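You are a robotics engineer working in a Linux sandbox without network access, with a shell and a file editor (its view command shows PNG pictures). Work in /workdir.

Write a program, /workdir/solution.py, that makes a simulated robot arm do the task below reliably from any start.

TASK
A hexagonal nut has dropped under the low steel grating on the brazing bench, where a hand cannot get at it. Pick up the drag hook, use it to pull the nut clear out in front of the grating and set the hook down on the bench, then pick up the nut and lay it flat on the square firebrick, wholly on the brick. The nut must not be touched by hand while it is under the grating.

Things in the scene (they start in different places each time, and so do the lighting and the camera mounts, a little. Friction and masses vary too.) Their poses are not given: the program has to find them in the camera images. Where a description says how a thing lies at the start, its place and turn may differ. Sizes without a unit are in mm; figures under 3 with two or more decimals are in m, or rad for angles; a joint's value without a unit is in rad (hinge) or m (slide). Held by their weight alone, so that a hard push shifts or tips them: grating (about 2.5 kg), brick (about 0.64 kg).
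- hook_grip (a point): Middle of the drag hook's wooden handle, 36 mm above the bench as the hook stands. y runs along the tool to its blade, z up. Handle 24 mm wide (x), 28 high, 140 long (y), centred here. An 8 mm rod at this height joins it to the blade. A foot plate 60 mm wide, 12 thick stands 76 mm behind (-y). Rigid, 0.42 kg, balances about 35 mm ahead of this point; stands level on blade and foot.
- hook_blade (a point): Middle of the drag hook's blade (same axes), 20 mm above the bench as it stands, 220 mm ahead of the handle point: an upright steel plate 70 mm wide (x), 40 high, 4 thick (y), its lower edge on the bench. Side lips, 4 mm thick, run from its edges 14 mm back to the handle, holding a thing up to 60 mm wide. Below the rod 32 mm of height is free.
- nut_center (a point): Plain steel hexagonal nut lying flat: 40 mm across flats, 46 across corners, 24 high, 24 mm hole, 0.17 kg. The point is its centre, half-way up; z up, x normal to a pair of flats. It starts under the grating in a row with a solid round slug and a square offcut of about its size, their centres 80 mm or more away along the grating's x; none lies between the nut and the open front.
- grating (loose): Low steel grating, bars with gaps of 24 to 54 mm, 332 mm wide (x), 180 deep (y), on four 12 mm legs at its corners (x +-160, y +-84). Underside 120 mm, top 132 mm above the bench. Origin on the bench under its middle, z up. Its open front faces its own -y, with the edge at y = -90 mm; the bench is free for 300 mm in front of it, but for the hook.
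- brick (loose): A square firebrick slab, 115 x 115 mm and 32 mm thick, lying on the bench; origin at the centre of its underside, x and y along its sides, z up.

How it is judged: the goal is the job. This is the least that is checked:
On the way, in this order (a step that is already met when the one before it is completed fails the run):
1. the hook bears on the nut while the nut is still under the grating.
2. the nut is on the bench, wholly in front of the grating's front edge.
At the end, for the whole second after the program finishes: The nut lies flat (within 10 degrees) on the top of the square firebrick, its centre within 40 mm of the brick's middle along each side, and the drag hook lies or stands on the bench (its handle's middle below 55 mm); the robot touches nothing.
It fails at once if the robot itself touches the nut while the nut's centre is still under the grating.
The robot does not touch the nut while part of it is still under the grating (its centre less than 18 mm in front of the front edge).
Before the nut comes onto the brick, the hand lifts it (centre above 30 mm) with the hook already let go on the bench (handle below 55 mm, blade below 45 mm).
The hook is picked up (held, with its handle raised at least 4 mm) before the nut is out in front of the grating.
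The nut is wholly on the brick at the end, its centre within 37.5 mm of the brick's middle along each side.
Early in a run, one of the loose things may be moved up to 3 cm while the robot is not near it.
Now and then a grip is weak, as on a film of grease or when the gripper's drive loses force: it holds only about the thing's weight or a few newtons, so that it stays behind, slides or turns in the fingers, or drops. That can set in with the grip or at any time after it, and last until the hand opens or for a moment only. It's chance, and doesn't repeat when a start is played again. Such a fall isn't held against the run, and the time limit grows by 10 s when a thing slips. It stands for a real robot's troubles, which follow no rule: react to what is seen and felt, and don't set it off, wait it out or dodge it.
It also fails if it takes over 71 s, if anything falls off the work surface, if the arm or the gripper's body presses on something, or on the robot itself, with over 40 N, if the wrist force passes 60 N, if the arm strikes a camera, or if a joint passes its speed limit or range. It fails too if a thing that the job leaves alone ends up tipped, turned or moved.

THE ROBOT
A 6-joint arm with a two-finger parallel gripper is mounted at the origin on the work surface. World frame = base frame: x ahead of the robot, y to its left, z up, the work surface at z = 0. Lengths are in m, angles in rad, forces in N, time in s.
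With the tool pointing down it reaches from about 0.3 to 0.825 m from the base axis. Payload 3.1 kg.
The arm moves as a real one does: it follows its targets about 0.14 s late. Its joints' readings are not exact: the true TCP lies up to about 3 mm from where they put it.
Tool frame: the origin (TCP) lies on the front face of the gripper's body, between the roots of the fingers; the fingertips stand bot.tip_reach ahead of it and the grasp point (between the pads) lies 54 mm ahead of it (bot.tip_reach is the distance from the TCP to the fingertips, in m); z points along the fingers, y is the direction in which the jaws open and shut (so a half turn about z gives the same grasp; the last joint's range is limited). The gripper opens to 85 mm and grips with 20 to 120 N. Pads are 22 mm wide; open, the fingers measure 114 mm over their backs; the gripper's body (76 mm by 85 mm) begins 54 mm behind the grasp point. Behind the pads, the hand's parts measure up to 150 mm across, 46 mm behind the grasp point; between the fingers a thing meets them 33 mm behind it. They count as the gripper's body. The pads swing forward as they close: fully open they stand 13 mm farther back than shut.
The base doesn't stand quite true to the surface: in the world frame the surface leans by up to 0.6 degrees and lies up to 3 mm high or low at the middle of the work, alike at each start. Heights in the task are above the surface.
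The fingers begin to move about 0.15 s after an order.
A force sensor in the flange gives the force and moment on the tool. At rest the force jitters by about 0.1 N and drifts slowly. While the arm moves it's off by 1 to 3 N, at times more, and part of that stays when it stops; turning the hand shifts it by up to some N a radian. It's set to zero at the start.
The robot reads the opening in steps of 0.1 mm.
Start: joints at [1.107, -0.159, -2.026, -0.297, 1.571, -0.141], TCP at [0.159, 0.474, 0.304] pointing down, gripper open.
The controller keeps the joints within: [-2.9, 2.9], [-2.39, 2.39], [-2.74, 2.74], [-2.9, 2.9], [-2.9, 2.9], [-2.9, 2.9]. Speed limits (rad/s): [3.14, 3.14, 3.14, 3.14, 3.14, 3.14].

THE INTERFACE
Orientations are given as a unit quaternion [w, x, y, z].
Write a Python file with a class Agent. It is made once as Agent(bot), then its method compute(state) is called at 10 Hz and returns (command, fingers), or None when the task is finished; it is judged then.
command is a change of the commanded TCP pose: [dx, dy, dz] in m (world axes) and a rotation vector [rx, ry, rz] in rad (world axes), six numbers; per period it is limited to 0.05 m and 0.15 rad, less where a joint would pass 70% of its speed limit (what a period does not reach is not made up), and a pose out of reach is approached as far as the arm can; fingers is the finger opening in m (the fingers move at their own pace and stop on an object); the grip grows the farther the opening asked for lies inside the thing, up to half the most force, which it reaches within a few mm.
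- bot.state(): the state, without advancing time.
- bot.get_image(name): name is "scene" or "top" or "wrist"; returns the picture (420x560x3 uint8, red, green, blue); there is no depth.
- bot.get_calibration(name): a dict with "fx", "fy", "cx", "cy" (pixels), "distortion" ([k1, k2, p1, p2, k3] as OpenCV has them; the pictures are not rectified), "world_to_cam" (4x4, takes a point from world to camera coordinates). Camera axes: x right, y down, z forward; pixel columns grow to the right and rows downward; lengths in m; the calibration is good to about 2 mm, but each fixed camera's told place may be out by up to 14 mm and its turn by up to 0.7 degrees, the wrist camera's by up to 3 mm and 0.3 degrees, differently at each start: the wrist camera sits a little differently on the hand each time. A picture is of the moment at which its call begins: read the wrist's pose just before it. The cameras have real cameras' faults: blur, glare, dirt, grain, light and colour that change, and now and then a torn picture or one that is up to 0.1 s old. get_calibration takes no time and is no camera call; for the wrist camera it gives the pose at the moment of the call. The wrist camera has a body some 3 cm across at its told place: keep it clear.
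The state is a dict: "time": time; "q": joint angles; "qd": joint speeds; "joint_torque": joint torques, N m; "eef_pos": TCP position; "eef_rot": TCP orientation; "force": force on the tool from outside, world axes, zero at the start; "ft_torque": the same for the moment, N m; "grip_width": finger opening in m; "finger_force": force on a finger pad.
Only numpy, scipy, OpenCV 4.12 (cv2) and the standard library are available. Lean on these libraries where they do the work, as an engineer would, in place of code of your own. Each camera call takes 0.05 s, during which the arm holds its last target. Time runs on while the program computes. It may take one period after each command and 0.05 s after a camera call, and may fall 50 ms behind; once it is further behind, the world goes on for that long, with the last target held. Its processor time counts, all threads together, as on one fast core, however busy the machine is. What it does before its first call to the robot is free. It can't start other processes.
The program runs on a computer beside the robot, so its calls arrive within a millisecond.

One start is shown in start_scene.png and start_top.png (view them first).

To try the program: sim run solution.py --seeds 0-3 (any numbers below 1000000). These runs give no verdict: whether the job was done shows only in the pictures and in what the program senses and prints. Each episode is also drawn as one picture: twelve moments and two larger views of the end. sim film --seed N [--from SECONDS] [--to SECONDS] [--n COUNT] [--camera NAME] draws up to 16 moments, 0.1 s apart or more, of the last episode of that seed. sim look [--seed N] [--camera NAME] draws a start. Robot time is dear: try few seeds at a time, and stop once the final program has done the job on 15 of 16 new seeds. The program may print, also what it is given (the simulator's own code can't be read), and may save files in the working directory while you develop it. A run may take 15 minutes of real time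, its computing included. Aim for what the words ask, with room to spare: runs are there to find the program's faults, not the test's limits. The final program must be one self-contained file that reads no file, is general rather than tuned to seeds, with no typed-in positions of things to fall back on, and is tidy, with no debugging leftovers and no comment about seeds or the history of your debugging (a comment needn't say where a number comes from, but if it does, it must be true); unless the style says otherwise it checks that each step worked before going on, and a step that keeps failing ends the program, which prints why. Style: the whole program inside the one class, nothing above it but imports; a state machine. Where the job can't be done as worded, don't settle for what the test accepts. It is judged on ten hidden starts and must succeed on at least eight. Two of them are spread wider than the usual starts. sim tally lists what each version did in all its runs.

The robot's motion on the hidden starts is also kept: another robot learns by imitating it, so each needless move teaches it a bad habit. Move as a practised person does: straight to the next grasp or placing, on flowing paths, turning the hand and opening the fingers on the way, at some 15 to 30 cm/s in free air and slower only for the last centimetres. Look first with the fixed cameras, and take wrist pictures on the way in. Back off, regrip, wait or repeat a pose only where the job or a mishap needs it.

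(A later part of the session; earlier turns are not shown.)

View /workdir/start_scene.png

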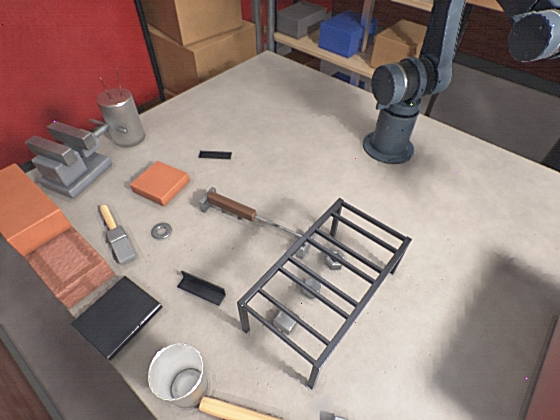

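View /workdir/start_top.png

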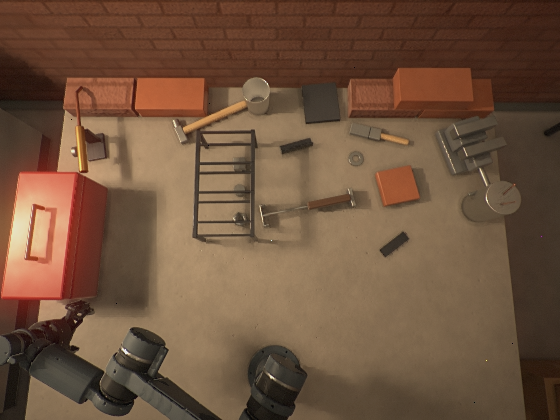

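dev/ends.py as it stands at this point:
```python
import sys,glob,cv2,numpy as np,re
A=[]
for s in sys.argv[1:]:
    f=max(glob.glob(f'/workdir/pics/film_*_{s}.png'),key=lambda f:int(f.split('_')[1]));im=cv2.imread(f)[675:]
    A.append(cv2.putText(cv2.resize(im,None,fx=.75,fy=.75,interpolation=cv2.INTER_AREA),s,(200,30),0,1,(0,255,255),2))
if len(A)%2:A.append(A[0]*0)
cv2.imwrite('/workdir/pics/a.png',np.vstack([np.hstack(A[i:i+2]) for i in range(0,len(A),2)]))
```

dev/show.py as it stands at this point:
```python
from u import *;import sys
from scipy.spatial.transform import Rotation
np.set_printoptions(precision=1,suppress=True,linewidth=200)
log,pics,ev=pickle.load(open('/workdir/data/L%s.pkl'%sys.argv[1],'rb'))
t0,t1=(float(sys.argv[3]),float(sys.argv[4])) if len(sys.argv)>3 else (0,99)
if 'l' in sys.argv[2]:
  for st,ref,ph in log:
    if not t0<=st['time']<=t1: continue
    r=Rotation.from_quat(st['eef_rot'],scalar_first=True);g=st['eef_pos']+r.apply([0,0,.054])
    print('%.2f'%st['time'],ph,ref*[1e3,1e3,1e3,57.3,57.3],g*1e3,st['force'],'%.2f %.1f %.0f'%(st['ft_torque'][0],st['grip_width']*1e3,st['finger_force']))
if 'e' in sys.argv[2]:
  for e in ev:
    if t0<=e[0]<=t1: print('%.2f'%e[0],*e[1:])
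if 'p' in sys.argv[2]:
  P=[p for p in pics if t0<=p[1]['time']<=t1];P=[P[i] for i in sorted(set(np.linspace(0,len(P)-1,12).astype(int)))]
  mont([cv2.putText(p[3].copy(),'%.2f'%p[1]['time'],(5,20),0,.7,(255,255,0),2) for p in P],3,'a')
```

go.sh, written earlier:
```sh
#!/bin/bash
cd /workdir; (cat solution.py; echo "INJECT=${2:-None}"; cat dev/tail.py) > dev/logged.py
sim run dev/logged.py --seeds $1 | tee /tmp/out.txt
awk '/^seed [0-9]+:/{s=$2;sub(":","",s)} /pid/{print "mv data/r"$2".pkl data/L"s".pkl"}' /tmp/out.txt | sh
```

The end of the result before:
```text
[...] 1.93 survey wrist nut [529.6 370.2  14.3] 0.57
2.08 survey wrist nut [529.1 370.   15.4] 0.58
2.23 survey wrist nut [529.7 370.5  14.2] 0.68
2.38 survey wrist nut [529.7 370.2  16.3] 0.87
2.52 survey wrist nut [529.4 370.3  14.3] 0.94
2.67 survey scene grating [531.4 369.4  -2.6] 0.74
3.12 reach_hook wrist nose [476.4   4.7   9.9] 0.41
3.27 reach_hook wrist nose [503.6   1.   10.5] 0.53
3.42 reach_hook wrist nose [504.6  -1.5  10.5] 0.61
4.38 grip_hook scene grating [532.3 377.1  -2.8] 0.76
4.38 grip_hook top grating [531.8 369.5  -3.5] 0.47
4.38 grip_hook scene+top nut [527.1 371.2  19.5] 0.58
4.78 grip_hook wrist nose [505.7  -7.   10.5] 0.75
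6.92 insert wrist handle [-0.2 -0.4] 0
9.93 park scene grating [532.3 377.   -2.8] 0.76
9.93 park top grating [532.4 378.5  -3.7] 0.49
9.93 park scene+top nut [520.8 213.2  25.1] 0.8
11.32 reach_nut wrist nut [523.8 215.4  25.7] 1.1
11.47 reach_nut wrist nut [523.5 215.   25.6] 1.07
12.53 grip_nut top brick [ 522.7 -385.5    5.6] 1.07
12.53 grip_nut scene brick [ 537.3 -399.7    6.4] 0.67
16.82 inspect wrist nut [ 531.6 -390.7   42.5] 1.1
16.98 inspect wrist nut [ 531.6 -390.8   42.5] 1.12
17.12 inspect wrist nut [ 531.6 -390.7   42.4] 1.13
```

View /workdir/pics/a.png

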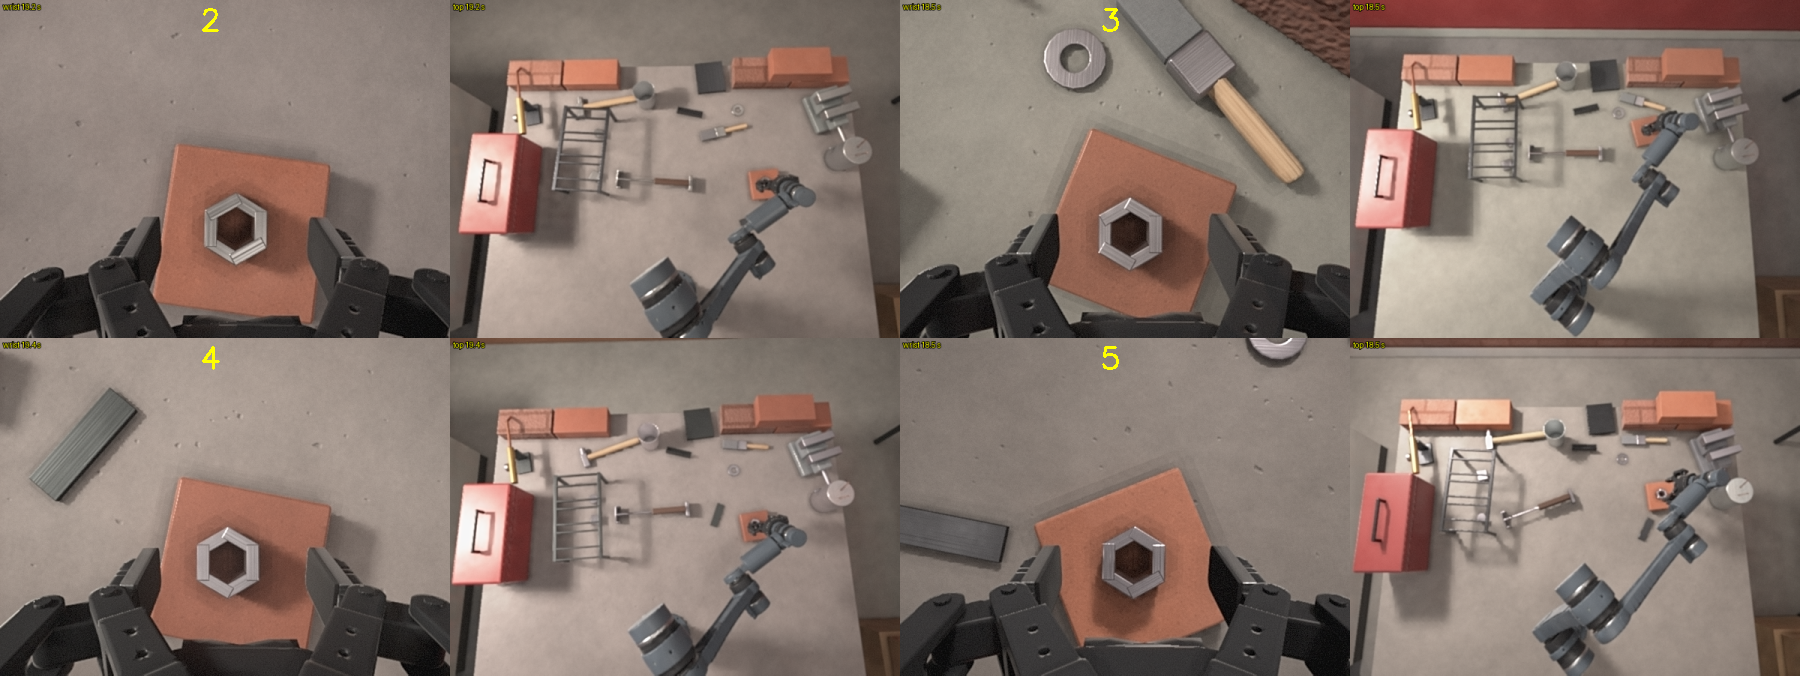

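```bash
cd /workdir; dev/go.sh 6 "('insert',15,(0.004,9))" | grep -v drawn; dev/go.sh 7 "('pull',8,(0.0008,9))" | grep -v drawn; dev/go.sh 8 "('carry',14,(0.003,0.5))" | grep -v drawn;  dev/go.sh 9 "('park',6,(0.003,0.5))" | grep -v drawn; python3 dev/ends.py 6 7 8 9;  for s in 6 7 8 9; do echo $s; python3 dev/show.py $s e | grep -v survey| grep -v 'handle \[0. 0.\]'; done
```

View /workdir/pics/a.png

```text
seed 6: ran (35.08 s, 0.33 s of it while the program computed)
  peaks (forces smoothed over 0.04 s; joint_speed as a share of its limit): {'wrist_N': 25.6, 'joint_speed': 0.44}
  printed:
    survey@0.0 reach_hook@2.7 grip_hook@4.4 insert@4.9 6.9 s: the hook slipped in the fingers; trying again.
    lay_down@6.9 seek_hook@7.2 reach_hook@8.1 grip_hook@9.2 insert@9.7 pull@12.3 park@14.3 15.2 s: the pull left the nut under the grating; trying again.
    insert@15.2 pull@18.5 park@20.5 21.4 s: the pull left the nut under the grating; trying again.
    insert@21.4 pull@24.6 park@26.6 27.5 s: the pull left the nut under the grating; trying again.
    insert@27.5 pull@30.8 park@32.8 Giving up at 33.7 s: the pull left the nut under the grating, 4 times.
    failed@33.7 
    pid 3142 G [444. 288.   7.] nut on brick [620. 175.]
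1 run
seed 7: ran (22.12 s, 0.28 s of it while the program computed)
  peaks (forces smoothed over 0.04 s; joint_speed as a share of its limit): {'wrist_N': 5.64, 'joint_speed': 0.48}
  printed:
    survey@0.0 reach_hook@2.8 grip_hook@4.2 insert@4.7 pull@6.7 7.8 s: the hook slipped in the fingers; trying again.
    lay_down@7.8 seek_hook@8.4 reach_hook@9.6 grip_hook@10.5 pull@11.0 park@12.5 release_hook@14.1 reach_nut@14.4 grip_nut@16.5 carry@16.9 release_nut@19.7 inspect@20.0 done@20.8 
    pid 9679 G [522. 295.  -4.] nut on brick [-2.  2.]
1 run
seed 8: ran (30.94 s, 0.39 s of it while the program computed)
  peaks (forces smoothed over 0.04 s; joint_speed as a share of its limit): {'wrist_N': 8.16, 'joint_speed': 0.42}
  printed:
    survey@0.0 reach_hook@2.8 grip_hook@4.3 insert@4.8 pull@7.1 park@8.9 release_hook@10.3 reach_nut@10.6 grip_nut@12.5 carry@12.9 15.1 s: the nut slipped out of the fingers; trying again.
    seek_nut@15.1 16.2 s: the nut is nowhere to be seen lying flat; trying again.
    reach_nut@17.6 grip_nut@19.1 20.1 s: the grip on the nut failed; trying again.
    seek_nut@20.1 reach_nut@21.0 grip_nut@22.3 23.3 s: the grip on the nut failed; trying again.
    seek_nut@23.3 reach_nut@24.2 grip_nut@25.5 26.5 s: the grip on the nut failed; trying again.
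    seek_nut@26.5 reach_nut@27.4 grip_nut@28.6 Giving up at 29.6 s: the grip on the nut failed, 4 times.
    failed@29.6 
    pid 12976 G [532. 279.   4.] nut on brick [ 210. -139.]
1 run
seed 9: ran (18.35 s, 0.5 s of it while the program computed)
  peaks (forces smoothed over 0.04 s; joint_speed as a share of its limit): {'wrist_N': 44.45, 'joint_speed': 0.41}
  printed:
    survey@0.0 reach_hook@2.9 grip_hook@4.2 insert@4.7 pull@6.5 park@8.4 9.3 s: the hook slipped in the fingers; trying again.
    lay_down@9.3 seek_hook@9.8 reach_nut@10.9 grip_nut@12.6 carry@13.0 release_nut@15.9 inspect@16.2 done@17.0 
    pid 17084 G [500. 289.   3.] nut on brick [-2. -1.]
1 run
6
3.33 reach_hook wrist nose [ 473.6 -105.9   16.1] 0.34
3.48 reach_hook wrist nose [ 479.7 -156.2   16.8] 0.44
3.63 reach_hook wrist nose [ 479.9 -157.1   16. ] 0.55
3.78 reach_hook wrist nose [ 480.2 -158.1   16.3] 0.62
4.53 grip_hook scene grating [444.3 287.7   7.3] 0.93
4.53 grip_hook top grating [440.5 285.4   7.1] 0.83
4.53 grip_hook scene+top nut [362.5 240.7  57. ] 0.86
4.93 grip_hook wrist nose [ 480.6 -158.    14.5] 0.58
6.63 insert wrist handle [-0.2  0. ] 0
7.98 seek_hook wrist nose [406.4 105.2   5.9] 0.67
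8.13 seek_hook wrist nose [406.3 104.8   6. ] 0.64
8.13 reach_hook wrist nose [407.1 105.3   5.1] 0.62
8.33 reach_hook wrist nose [407.1 105.5   5. ] 0.63
9.68 grip_hook wrist nose [407.2 106.8   5.3] 0.63
15.23 park scene grating [444.3 287.7   7.3] 0.92
15.23 park top grating [444.2 288.    7.1] 0.86
15.23 park scene+top nut [362.2 242.7  57. ] 0.84
17.43 insert wrist handle [-0.2  0. ] 0
21.38 park scene grating [444.3 287.7   7.3] 0.92
21.38 park top grating [444.3 288.    7.2] 0.87
21.38 park scene+top nut [362.3 242.5  57. ] 0.83
27.53 park scene grating [444.3 287.7   7.3] 0.92
27.53 park top grating [444.3 288.1   7.1] 0.86
27.53 park scene+top nut [362.3 242.3  57. ] 0.83
29.73 insert wrist handle [-0.2  0. ] 0
33.68 park scene grating [444.3 287.6   7.3] 0.92
33.68 park top grating [444.3 288.    7.2] 0.87
33.68 park scene+top nut [362.2 242.7  57. ] 0.83
7
2.98 reach_hook wrist nose [590.4  -2.2 341.5] 0.63
3.12 reach_hook wrist nose [589.6  -1.6 343.4] 0.75
3.27 reach_hook wrist nose [588.9   4.4 342.1] 0.76
3.42 reach_hook wrist nose [588.5   4.4 342.4] 0.77
4.28 grip_hook scene grating [522.4 295.5  -3.8] 0.84
4.28 grip_hook top grating [516.4 297.7  -3.4] 0.72
4.28 grip_hook scene+top nut [605.8 265.1  -3.6] 0.52
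4.67 grip_hook wrist nose [590.2   4.4 -18.3] 0.79
9.43 seek_hook wrist nose [596.8  81.5  -2.8] 0.75
9.57 seek_hook wrist nose [596.5  79.6  -3.2] 0.77
9.57 reach_hook wrist nose [596.6  80.4  -2.7] 0.75
9.78 reach_hook wrist nose [596.3  79.4  -2.7] 0.72
11.03 grip_hook wrist nose [596.5  82.1  -2.7] 0.73
13.62 park scene grating [522.4 295.5  -3.8] 0.85
13.62 park top grating [522.4 295.1  -3.3] 0.74
13.62 park scene+top nut [597.1 125.4  24.7] 0.84
14.93 reach_nut wrist nut [576.7 108.9  56.3] 0.27
15.07 reach_nut wrist nut [600.4 126.9  25.6] 0.65
15.22 reach_nut wrist nut [600.4 127.1  25.4] 0.85
16.57 grip_nut top brick [ 597.5 -363.8    0.8] 1.05
16.57 grip_nut scene brick [ 594.5 -360.1    0.4] 0.93
20.48 inspect wrist nut [ 593.1 -360.1   55.7] 1.07
20.62 inspect wrist nut [ 593.6 -359.5   55.4] 1.19
20.77 inspect wrist nut [ 593.5 -359.6   55.5] 1.2
8
3.19 reach_hook wrist nose [511.2 -59.9  20.2] 0.47
3.34 reach_hook wrist nose [514.5 -71.2  19.9] 0.76
3.49 reach_hook wrist nose [513.6 -69.1  19.9] 0.79
4.44 grip_hook scene grating [532.4 278.9   4. ] 0.9
4.44 grip_hook top grating [538.9 273.7   4. ] 0.81
4.44 grip_hook scene+top nut [530.3 255.6  21.2] 0.43
4.84 grip_hook wrist nose [513.  -69.7  19.5] 0.74
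7.44 pull wrist handle [-0.2  0. ] 0
9.69 park scene grating [532.3 278.9   4. ] 0.9
9.69 park top grating [532.4 278.8   4. ] 0.83
9.69 park scene+top nut [543.2 114.2  33.3] 0.93
11.09 reach_nut wrist nut [543.8 115.8  33.7] 1.13
11.24 reach_nut wrist nut [544.2 115.5  33.8] 1.2
12.59 grip_nut top brick [ 466.4 -373.8   72.7] 1.07
12.59 grip_nut scene brick [ 471.7 -370.2   73.2] 0.76
15.89 seek_nut wrist nut [ 482.4 -180.   -59.8] 0.3
15.89 seek_nut wrist nut [ 510.  -345.   101.8] 0.16
16.04 seek_nut wrist nut [ 482.8 -179.3  -59.8] 0.32
16.04 seek_nut wrist nut [ 509.9 -343.1   99.7] 0.15
16.19 seek_nut wrist nut [ 482.8 -179.6  -59.8] 0.32
16.19 seek_nut wrist nut [ 509.9 -342.8   99.2] 0.14
16.19 seek_nut top+scene nut [ 682.6 -221.1   63.5] 0.37
17.64 seek_nut wrist nut [ 688.1 -222.7   -9.8] 0.69
17.64 seek_nut wrist nut [ 508.  -445.4   72.9] 0.0
17.64 reach_nut wrist nut [ 689.8 -223.5  -24.3] 0.68
17.84 reach_nut wrist nut [ 689.  -223.6  -39.8] 0.66
19.19 grip_nut top brick [ 465.6 -374.4   73.3] 0.76
19.19 grip_nut scene brick [ 482.1 -340.8   68.6] 0.66
20.99 seek_nut wrist nut [ 689.9 -223.7   -3.9] 0.68
20.99 seek_nut wrist nut [ 510.2 -432.4   70.9] 0.0
20.99 reach_nut wrist nut [ 689.4 -223.9   -6. ] 0.65
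21.19 reach_nut wrist nut [ 689.6 -223.9   -5.2] 0.65
22.44 grip_nut top brick [ 466.5 -373.3   71.6] 0.68
22.44 grip_nut scene brick [ 473.1 -367.2   72.6] 0.78
24.24 seek_nut wrist nut [ 679.7 -222.6   -5.6] 0.7
24.24 seek_nut wrist nut [ 507.7 -444.2   72.1] 0.0
24.24 reach_nut wrist nut [ 679.6 -222.7   -6.7] 0.66
24.44 reach_nut wrist nut [ 679.8 -222.9   -7.1] 0.71
25.59 grip_nut top brick [ 465.5 -372.8   72.2] 0.76
25.59 grip_nut scene brick [ 472.6 -367.5   72.4] 0.76
27.39 seek_nut wrist nut [ 668.2 -220.6   -6.9] 0.71
27.39 seek_nut wrist nut [ 507.2 -444.1   72.3] 0.0
27.39 reach_nut wrist nut [ 668.6 -221.5   15.6] 0.65
27.59 reach_nut wrist nut [ 668.3 -220.9   -6.4] 0.66
28.74 grip_nut top brick [ 468.7 -374.3   69.2] 0.68
28.74 grip_nut scene brick [ 469.6 -377.4   73.4] 0.77
9
2.85 reach_hook wrist nose [446.5  42.2  13. ] 0.62
3.05 reach_hook wrist nose [447.7  37.4  13.4] 0.63
3.20 reach_hook wrist nose [447.8  36.3  13.5] 0.71
3.35 reach_hook wrist nose [447.8  35.5  13.4] 0.72
4.30 grip_hook scene grating [500.4 289.1   3.8] 0.84
4.30 grip_hook top grating [500.1 293.    3.4] 0.6
4.30 grip_hook scene+top nut [414.1 275.4  35.3] 0.56
4.70 grip_hook wrist nose [448.6  35.   14.3] 0.72
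10.80 seek_hook wrist nose [543.2  11.1   3.3] 0.68
10.95 seek_hook wrist nose [540.7  11.    4.4] 0.66
10.95 reach_nut wrist nut [423.  121.6  34.7] 0.81
11.15 reach_nut wrist nut [423.1 121.7  34.3] 0.82
12.70 grip_nut top brick [ 458.1 -400.4   13. ] 0.81
12.70 grip_nut scene brick [ 470.7 -394.1   13.5] 0.82
16.70 inspect wrist nut [ 463.1 -398.7   54.7] 1.14
16.85 inspect wrist nut [ 463.2 -398.9   54.8] 1.16
17.00 inspect wrist nut [ 463.2 -398.8   54.9] 1.15
```

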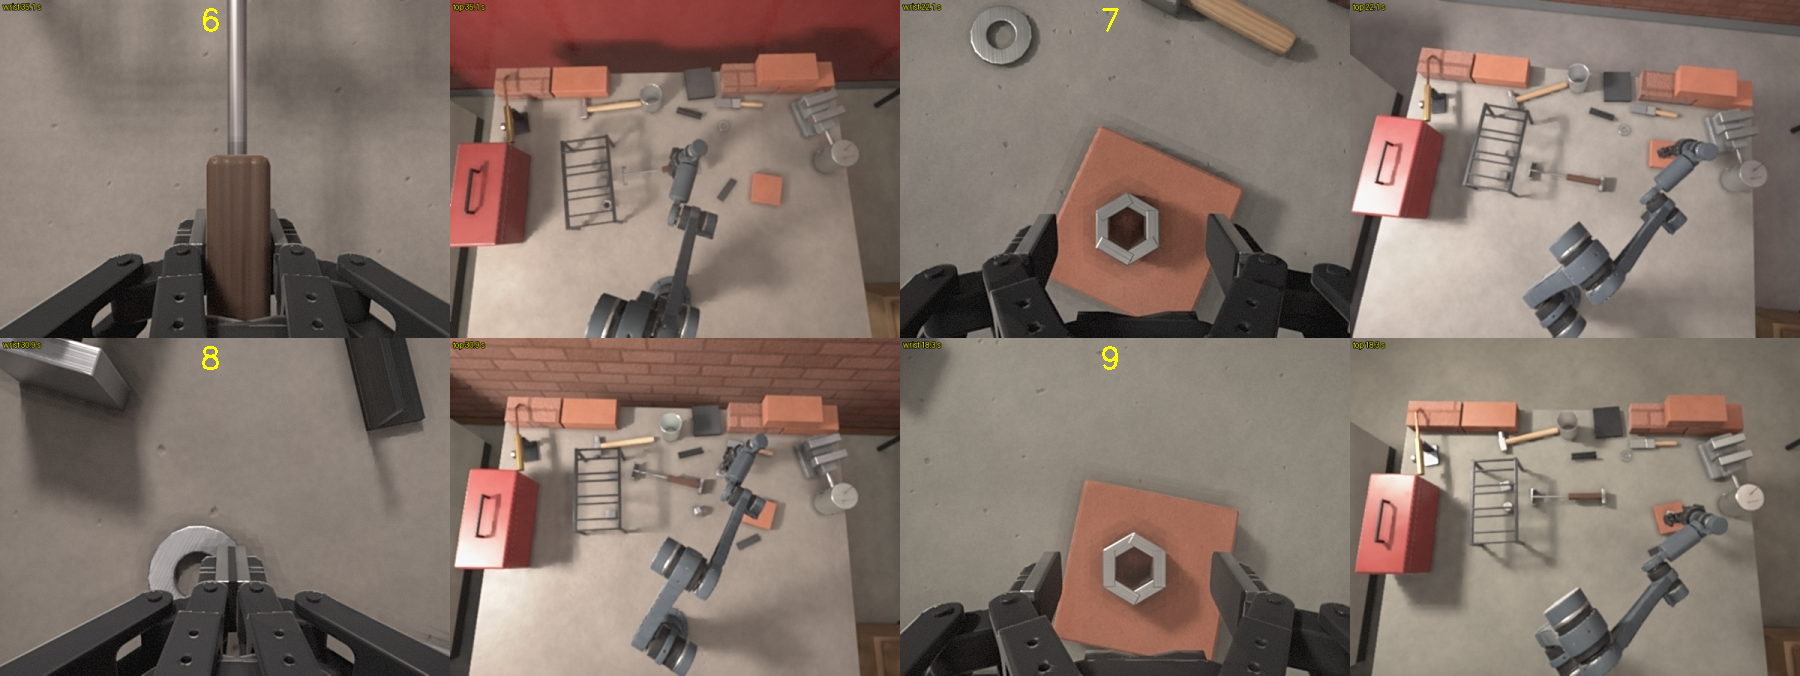

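```bash
cd /workdir; python3 dev/show.py 6 l 6.4 13; echo; python3 dev/show.py 9 l 8.8 10.3; echo;python3 dev/show.py 7 l 7.3 11.6; echo; python3 dev/show.py 8 lp 14.2 16.3
```

View /workdir/pics/a.png

```text
6.43 insert [387.1  37.8  84.    7.   20. ] [395.7 -11.2  84.2] [-3.4 -3.8 -2.6] -0.97 23.3 59
6.53 insert [384.5  58.6  84.    7.   20. ] [391.1  12.1  84.2] [-2.9  0.1 -2.6] -0.48 23.3 59
6.63 insert [382.   79.5  84.    7.   20. ] [387.8  35.   84.2] [-2.8 -0.2 -2.9] -0.45 23.3 59
6.78 insert [379.9  96.8  83.5   7.   19.7] [385.   60.1  85.1] [-1.9  3.   3.5] -0.03 27.3 0
6.88 lay_down [383.7  75.1  82.5   7.4  19.9] [383.7  75.1  85.8] [-2.1 -0.3  1.5] -0.25 27.3 0
6.98 lay_down [383.7  75.1  74.8   7.4  19.9] [381.9  92.   86.9] [-3.5  5.7  1. ] 0.02 27.3 0
7.08 lay_down [383.7  75.1  66.8   7.4  19.9] [382.8  83.4  84.1] [-1.7  1.6  3.8] -0.12 27.3 0
7.18 seek_hook [386.6  80.3  81.5   7.7  20.3] [386.6  80.3  81.5] [-7.   2.  26.1] 1.64 27.3 12
7.28 seek_hook [386.6  80.3  81.5   7.7  20.3] [391.4  80.9  81. ] [-3.6  3.2 28.3] 2.00 27.3 13
7.38 seek_hook [386.6  80.3  81.5   7.7  20.3] [388.7  80.8  81.3] [-3.1 -0.8 15.9] 0.48 33.2 7
7.48 seek_hook [386.6  80.3  84.9   7.7  20.3] [385.7  81.6  80.1] [-3.   0.3  4.9] 0.04 48.0 2
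7.58 seek_hook [386.6  80.1  94.5   7.7  20.3] [383.6  81.5  78.8] [-2.8 -0.8  0.7] -0.34 61.4 0
7.68 seek_hook [386.1  79.5 107.    7.7  20.3] [384.   81.3  82.4] [-2.   0.9  0.9] -0.25 62.0 0
7.78 seek_hook [384.2  76.9 111.    7.4  20.1] [384.6  81.3  90.8] [-2.5  1.   1.2] -0.23 62.0 0
7.88 seek_hook [383.6  76.1 111.    7.4  20. ] [384.7  81.3 101.8] [-2.   0.7  2.9] -0.20 62.0 0
7.98 seek_hook [383.6  76.1 111.    7.4  20. ] [383.7  80.4 108.2] [-2.4  0.8  2.1] -0.20 62.0 0
8.13 reach_hook [385.9  75.6 108.8   7.2  20. ] [382.6  78.3 110.1] [-2.5  0.6  1.8] -0.23 62.0 0
8.33 reach_hook [393.   74.1 103.2   6.6  20. ] [382.9  76.9 110.5] [-2.7  0.9  1.7] -0.22 62.0 0
8.48 reach_hook [403.2  72.   91.6   5.7  20. ] [385.8  76.  109.2] [-2.7  0.9  2.7] -0.20 62.0 0
8.58 reach_hook [409.8  70.6  74.2   5.1  20. ] [391.9  74.5 104.6] [-2.6  1.   3.1] -0.21 62.0 0
8.68 reach_hook [410.2  70.6  58.9   5.1  20. ] [400.6  72.4  94.7] [-2.1  0.7  3.5] -0.22 62.0 0
8.78 reach_hook [410.2  70.6  47.2   5.1  20. ] [407.2  70.7  79.5] [-2.2  0.8  1.9] -0.26 62.0 0
8.88 reach_hook [410.2  70.6  40.7   5.1  20. ] [412.8  69.5  66.7] [-1.7  0.6  2.4] -0.24 62.0 0
8.98 reach_hook [410.2  70.6  36.6   5.1  20. ] [413.6  69.3  54.3] [-2.   1.1  1.7] -0.24 62.0 0
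9.08 reach_hook [410.2  70.6  36.    5.1  20. ] [413.8  69.3  46.2] [-1.7  0.7  1.9] -0.25 62.0 0
9.18 grip_hook [410.2  70.6  36.    5.1  20. ] [413.3  69.4  41. ] [-1.9  0.2  1.9] -0.25 62.0 0
9.28 grip_hook [410.2  70.6  36.    5.1  20. ] [412.1  69.8  38.2] [-1.9  0.4  1.8] -0.24 62.0 0
9.38 grip_hook [410.2  70.6  36.    5.1  20. ] [411.3  70.1  37.2] [-1.6  0.1  1.7] -0.27 56.2 0
9.48 grip_hook [410.2  70.6  36.    5.1  20. ] [410.7  70.3  36.7] [-1.5  0.3  1.7] -0.25 41.3 0
9.58 grip_hook [410.2  70.6  36.    5.1  20. ] [410.2  70.4  36.3] [-3.2  0.   3.9] -0.25 26.2 1
9.68 insert [410.2  70.6  39.3   5.1  20. ] [410.3  70.5  36.4] [-1.4  0.3  3.3] -0.26 23.4 60
9.83 insert [410.2  70.6  49.    5.1  20. ] [410.3  70.5  36.4] [-1.8  0.2  3.7] -0.20 23.4 60
9.93 insert [409.6  71.1  64.    5.1  20. ] [408.6  70.6  37. ] [-2.7  0.8 -3.6] -0.50 23.4 59
10.03 insert [405.2  75.8  78.3   5.4  20. ] [406.7  70.9  43.7] [-1.5  0.6 -3. ] -0.50 23.4 59
10.18 insert [395.7  85.8  84.    6.   20. ] [404.2  71.1  57.8] [-1.4  0.6 -2.9] -0.50 23.4 59
10.28 insert [384.4  97.9  83.6   6.7  19.7] [402.2  71.3  69.3] [-2.2  0.3 -2.5] -0.49 23.4 59
10.38 insert [379.1 104.9  80.4   7.   17.6] [398.6  78.6  80.2] [-1.2  0.  -1.2] -0.44 23.4 59
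10.48 insert [378.6 107.   77.1   7.   15.4] [388.3  90.1  81.3] [-1.4  1.6 -0.9] -0.32 23.4 59
10.63 insert [378.4 108.6  74.1   7.   13.4] [378.3 104.7  78.3] [-3.3  4.1 -2.2] 0.05 23.4 59
10.73 insert [378.4 109.   71.1   7.   13. ] [379.1 105.5  78.4] [-1.8  0.4 -2.2] -0.35 23.4 59
10.83 insert [378.4 109.   68.1   7.   13. ] [378.3 108.2  75.7] [-2.  -0.2 -2.6] -0.36 23.4 59
10.93 insert [378.4 109.   65.1   7.   13. ] [378.1 109.2  72.5] [-2.7  0.4 -2.6] -0.33 23.4 59
11.08 insert [378.4 109.   62.1   7.   13. ] [378.  109.3  68.5] [-2.1  0.5 -2.3] -0.31 23.4 59
11.18 insert [378.4 109.   59.1   7.   13. ] [378.1 109.2  65.9] [-1.7  0.4 -2.7] -0.32 23.4 59
11.28 insert [378.4 109.   56.1   7.   13. ] [378.  109.2  62.8] [-2.4  0.5 -2.3] -0.31 23.4 59
11.38 insert [378.4 109.   53.1   7.   13. ] [378.  109.2  59.8] [-2.3  0.8 -2.6] -0.30 23.4 59
11.53 insert [378.4 109.   50.1   7.   13. ] [377.9 109.2  56.1] [-1.9  0.7 -2.4] -0.30 23.4 59
11.63 insert [378.4 109.   47.1   7.   13. ] [378.1 109.2  53.7] [-2.1  0.2 -2.7] -0.32 23.4 59
11.73 insert [378.4 109.   44.1   7.   13. ] [378.  109.2  50.7] [-2.   1.1 -2.6] -0.30 23.4 59
11.83 insert [378.4 109.   41.1   7.   13. ] [378.  109.2  47.7] [-1.9  0.6 -2.7] -0.30 23.4 59
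11.98 insert [378.4 109.   38.1   7.   13. ] [377.9 109.2  44.1] [-2.4  0.7 -2.3] -0.29 23.4 59
12.08 insert [378.4 109.   35.2   7.   13. ] [378.1 109.2  41.7] [-2.6  0.5 -2.3] -0.32 23.4 59
12.18 insert [378.4 109.   33.5   7.   13. ] [378.  109.2  38.7] [-2.1  0.6 -2.7] -0.31 23.4 59
12.28 pull [378.5 108.2  36.7   7.   13. ] [377.9 109.2  35.9] [-2.2  0.3 -2.9] -0.31 23.4 59
12.43 pull [378.7 106.3  44.1   7.   13. ] [378.2 109.3  34.3] [-2.8 -0.2  0.3] 0.10 23.4 60
12.53 pull [378.9 104.3  51.9   7.   13. ] [377.6 109.1  35.5] [-1.6  0.3 -2.1] -0.21 23.4 59
12.63 pull [379.2 102.2  59.6   7.   13. ] [376.3 108.2  40.3] [-1.7  0.3 -2.9] -0.32 23.4 59
12.78 pull [380.   95.9  63.5   7.   13. ] [374.4 106.2  47.7] [-2.5  0.4 -3.5] -0.33 23.4 59
12.88 pull [380.9  88.   63.5   7.   13. ] [374.2 104.2  53.2] [-2.8  1.5 -2.4] -0.22 23.4 59
12.98 pull [382.   79.2  63.5   7.   13. ] [375.4  99.2  58. ] [-2.6  1.3 -3. ] -0.20 23.4 59

8.90 park [465.4 -23.7  84.    3.5  20. ] [435.3 -27.7  76.2] [ 0.2  0.7 -4.7] -0.43 23.3 59
9.00 park [490.6 -21.9  84.    3.5  20. ] [444.7 -25.8  81.9] [-1.   1.3 -3.7] -0.38 23.3 59
9.10 park [518.5 -20.   84.    3.5  20. ] [461.2 -25.2  84.1] [-1.8  0.4 -4.7] -0.48 23.3 59
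9.20 park [543.8 -18.2  84.    3.5  20. ] [484.3 -23.8  85.1] [-1.8  1.8 -0.5] -0.24 26.1 1
9.30 lay_down [511.4 -22.4  82.8   3.6  19.8] [511.4 -22.4  86.1] [-0.1  0.9 -0.6] -0.24 26.3 0
9.40 lay_down [511.4 -22.4  75.1   3.6  19.9] [530.5 -20.7  86.3] [3.9 0.6 0. ] -0.23 26.3 0
9.50 lay_down [511.4 -22.4  67.1   3.6  19.9] [521.  -18.   83.2] [-0.8  1.4 -0.4] -0.16 26.3 0
9.60 lay_down [511.4 -22.4  59.1   3.6  19.9] [514.6 -18.8  77.7] [-1.4  1.1 -0.8] -0.25 26.3 0
9.70 lay_down [511.4 -22.4  51.1   3.6  19.9] [513.8 -20.2  72.1] [0.3 0.7 0.4] -0.25 26.3 0
9.80 seek_hook [518.4 -21.3  70.7   3.2  20. ] [518.4 -21.3  70.7] [-11.    1.3  39.7] 2.33 20.5 20
9.90 seek_hook [518.4 -21.3  70.7   3.2  20. ] [523.6 -22.3  71. ] [-9.3  4.2 36.6] 2.39 5.7 17
10.00 seek_hook [518.4 -21.3  70.7   3.2  20. ] [521.8 -22.3  71.5] [ 3.7 -0.4 15.2] 0.36 6.1 8
10.10 seek_hook [518.4 -21.3  70.7   3.2  20. ] [519.3 -22.2  71.1] [-4.1 -0.1 14.2] 0.55 21.1 7
10.20 seek_hook [518.4 -21.3  74.5   3.2  20. ] [518.4 -21.9  70.3] [-2.9  0.5  9.5] 0.30 36.2 5
10.30 seek_hook [518.3 -21.4  84.5   3.2  20. ] [516.8 -22.2  68.8] [-0.4  1.3  2.1] 0.06 51.0 1

7.38 pull [595.8  60.7  63.8  -3.6  13. ] [598.   94.3  63.3] [-0.9  1.5 -3.1] -0.23 23.3 59
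7.47 pull [594.9  45.8  63.8  -3.6  13. ] [597.1  79.8  63.6] [-0.5  1.3 -4.1] -0.16 23.3 59
7.62 pull [594.   30.8  63.8  -3.6  13. ] [596.1  58.9  63.8] [ 0.4  0.8 -4. ] -0.26 23.3 59
7.72 pull [593.   15.8  63.8  -3.6  13. ] [595.2  48.2  64. ] [-0.8  0.3 -1.3] -0.18 24.1 0
7.83 lay_down [595.   36.   63.   -3.5  13.7] [595.   36.   65.4] [-0.1  1.4  0.1] -0.06 24.1 0
7.92 lay_down [595.   36.   57.2  -3.5  15.1] [594.2  20.8  64.8] [-1.3 -0.8 -0. ] -0.13 24.1 1
8.03 lay_down [595.   36.   51.2  -3.5  16.6] [594.6  24.9  65.2] [-0.2 -1.   1.7] -0.18 24.1 0
8.12 lay_down [595.   36.   45.2  -3.5  18.2] [595.1  37.2  61.8] [-1.9  2.7  2.2] 0.06 24.1 1
8.22 lay_down [595.   36.   39.7  -3.5  19.6] [595.1  35.9  54.9] [ 0.7 -0.4  1.3] -0.19 24.1 0
8.32 lay_down [595.   36.   38.   -3.5  20. ] [595.1  36.8  48.4] [ 1.  -0.5  1.7] -0.19 24.1 1
8.43 seek_hook [594.7  36.6  42.1  -3.5  19. ] [594.7  36.6  42.1] [ 0.5 -0.1  1.7] -0.17 24.1 1
8.53 seek_hook [594.7  36.6  42.1  -3.5  19. ] [594.4  35.7  39.3] [0.4 0.7 1.9] 0.02 24.1 1
8.62 seek_hook [594.7  36.6  42.1  -3.5  19. ] [593.9  35.1  38.9] [-0.4 -0.1  0.9] -0.23 30.0 0
8.72 seek_hook [594.7  36.6  45.4  -3.5  19. ] [593.6  34.8  38.6] [-0.2 -0.3  0.7] -0.23 44.8 0
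8.82 seek_hook [594.7  36.6  55.1  -3.5  19. ] [594.   35.3  40. ] [-0.1 -0.2  0.1] -0.24 59.7 0
8.93 seek_hook [594.7  36.6  71.4  -3.5  19. ] [593.5  35.9  43.4] [-0.8 -0.3 -0.7] -0.25 62.0 0
9.03 seek_hook [594.7  36.8  91.1  -3.5  19.1] [592.6  36.5  51.4] [-0.3 -0.  -0.6] -0.25 62.0 0
9.12 seek_hook [594.8  37.3 105.   -3.5  19.2] [590.9  37.1  64.1] [-0.2 -0.8 -1.4] -0.26 62.0 0
9.22 seek_hook [595.1  39.1 111.   -3.5  19.7] [591.4  37.2  82. ] [-0.1  0.   0.2] -0.22 62.0 0
9.32 seek_hook [595.3  40.  111.   -3.5  20. ] [591.9  37.4  97.2] [ 0.3 -0.4  0.9] -0.22 62.0 0
9.43 seek_hook [595.3  40.  111.   -3.5  20. ] [592.4  39.3 105.7] [-0.6 -0.4  0.7] -0.21 62.0 0
9.57 reach_hook [595.2  40.7 107.8  -3.4  20. ] [593.1  42.2 108.8] [-0.5  0.1  0.1] -0.24 62.0 0
9.78 reach_hook [595.   42.7  98.7  -3.1  20. ] [593.9  43.1 109.8] [-0.7 -0.6  0.6] -0.24 62.0 0
9.93 reach_hook [594.8  44.5  83.   -2.8  20. ] [595.2  43.2 110.4] [-0.3 -0.6  1.6] -0.19 62.0 0
10.03 reach_hook [594.8  44.9  66.2  -2.7  20. ] [597.6  42.8 105.1] [-0.1  0.4  1.6] -0.20 62.0 0
10.12 reach_hook [594.8  44.9  52.1  -2.7  20. ] [598.   42.7  91.4] [-0.1  0.3  0.8] -0.23 62.0 0
10.22 reach_hook [594.8  44.9  43.6  -2.7  20. ] [597.7  42.7  75.1] [-0.5  0.7  0.1] -0.23 62.0 0
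10.32 reach_hook [594.8  44.9  37.8  -2.7  20. ] [597.4  42.7  60.5] [-0.8 -0.5  0. ] -0.26 62.0 0
10.43 reach_hook [594.8  44.9  36.   -2.7  20. ] [597.2  42.7  50.1] [-0.2 -0.2  1. ] -0.24 62.0 0
10.53 grip_hook [594.8  44.9  36.   -2.7  20. ] [596.2  43.1  42.2] [-0.5 -1.1  0.6] -0.26 62.0 0
10.62 grip_hook [594.8  44.9  36.   -2.7  20. ] [595.5  43.8  38.4] [-0.4 -0.4  0.9] -0.24 62.0 0
10.72 grip_hook [594.8  44.9  36.   -2.7  20. ] [595.2  44.4  37.2] [-0.6 -0.5  1. ] -0.24 56.2 0
10.82 grip_hook [594.8  44.9  36.   -2.7  20. ] [595.   44.8  36.7] [-0.3 -0.3  1. ] -0.23 41.3 0
10.93 grip_hook [594.8  44.9  36.   -2.7  20. ] [594.7  45.   36.4] [-0.2 -0.1  0.9] -0.24 26.2 0
11.03 pull [594.8  44.7  38.5  -2.8  19.4] [594.9  44.9  36.6] [ 0.1 -0.7  0.8] -0.31 23.3 60
11.18 pull [594.8  44.3  44.2  -3.   17.9] [594.9  45.   36.6] [-0.  -1.1  1.2] -0.32 23.3 60
11.28 pull [594.8  43.8  50.2  -3.1  16.4] [594.8  44.9  36.6] [ 1.  -0.4 -0.7] 0.12 23.3 60
11.38 pull [594.7  43.3  56.1  -3.3  14.9] [593.6  44.6  39.5] [-0.6  0.3 -1.5] 0.46 23.3 60
11.53 pull [594.7  42.6  62.   -3.5  13.4] [593.   45.8  47.1] [-0.3 -0.3 -2.3] 0.09 23.3 60

14.29 carry [ 501.3 -162.6   90.   -46.4   20. ] [ 509.9 -101.9   87.7] [-1.7  2.5 -4.3] -0.25 38.7 65
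14.39 carry [ 497.1 -189.5   90.   -48.3   20. ] [ 505.3 -128.3   88.3] [-1.3  2.1 -2.2] -0.16 41.5 0
14.49 carry [ 493.  -216.3   90.   -50.3   20. ] [ 502.2 -155.6   90.9] [-1.7  2.1 -2. ] -0.15 41.8 0
14.59 carry [ 488.9 -243.2   90.   -52.2   20. ] [ 498.  -182.4   91.2] [-1.6  3.3 -1.8] -0.15 41.8 0
14.69 carry [ 484.8 -270.    90.   -54.2   20. ] [ 493.8 -209.3   91.3] [-2.1  2.2 -2.1] -0.14 41.8 0
14.79 carry [ 480.6 -296.9   90.   -56.1   20. ] [ 489.7 -236.1   91.3] [-2.3  4.1 -2.6] -0.14 41.8 0
14.89 carry [ 476.5 -323.7   90.   -58.    20. ] [ 485.5 -262.9   91.3] [-3.2  2.6 -3.4] -0.13 41.8 0
14.99 carry [ 472.8 -348.2   89.4  -59.8   20. ] [ 481.3 -289.7   91.3] [-3.1  3.9 -1.4] -0.13 35.8 0
15.09 seek_nut [ 471.3 -357.7   89.2  -60.5   20. ] [ 477.2 -316.3   91.2] [-2.   4.1 -2.1] -0.13 20.9 0
15.19 seek_nut [ 471.4 -357.    93.4  -60.5   20. ] [ 472.7 -340.7   90.9] [-2.7  3.6 -3.2] -0.15 6.0 0
15.29 seek_nut [ 472.6 -348.7  101.6  -60.    20. ] [ 467.1 -358.    90.4] [-5.2  0.3 -2.9] -0.39 6.3 0
15.39 seek_nut [ 474.2 -337.9  116.4  -59.8   20. ] [ 469.1 -356.8   91.5] [-2.1  3.3 -3. ] -0.14 21.2 0
15.49 seek_nut [ 475.6 -327.3  132.7  -59.8   20. ] [ 469.7 -354.5   99. ] [-3.   2.1 -2.6] -0.23 36.2 0
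15.59 seek_nut [ 476.6 -320.3  143.7  -59.8   20. ] [ 472.9 -345.2  113.5] [-3.1  3.8 -3.1] -0.11 51.0 0
15.69 seek_nut [ 477.1 -317.   148.9  -59.8   20. ] [ 475.5 -334.6  129.1] [-1.9  3.3 -1.7] -0.10 65.6 0
15.79 seek_nut [ 477.2 -316.3  150.   -59.8   20. ] [ 478.5 -324.6  141.6] [-2.6  2.9 -1.8] -0.10 70.0 0
15.89 seek_nut [ 477.2 -316.3  150.   -59.8   20. ] [ 479.  -318.9  148. ] [-2.4  3.1 -1.9] -0.13 70.0 0
16.04 seek_nut [ 477.2 -316.3  150.   -59.8   20. ] [ 478.  -316.2  149.9] [-2.9  3.  -2.4] -0.12 70.0 0
16.19 seek_nut [ 480.2 -314.9  150.   -59.8   20. ] [ 477.5 -315.7  149.8] [-2.3  3.  -2.8] -0.11 70.0 0
```

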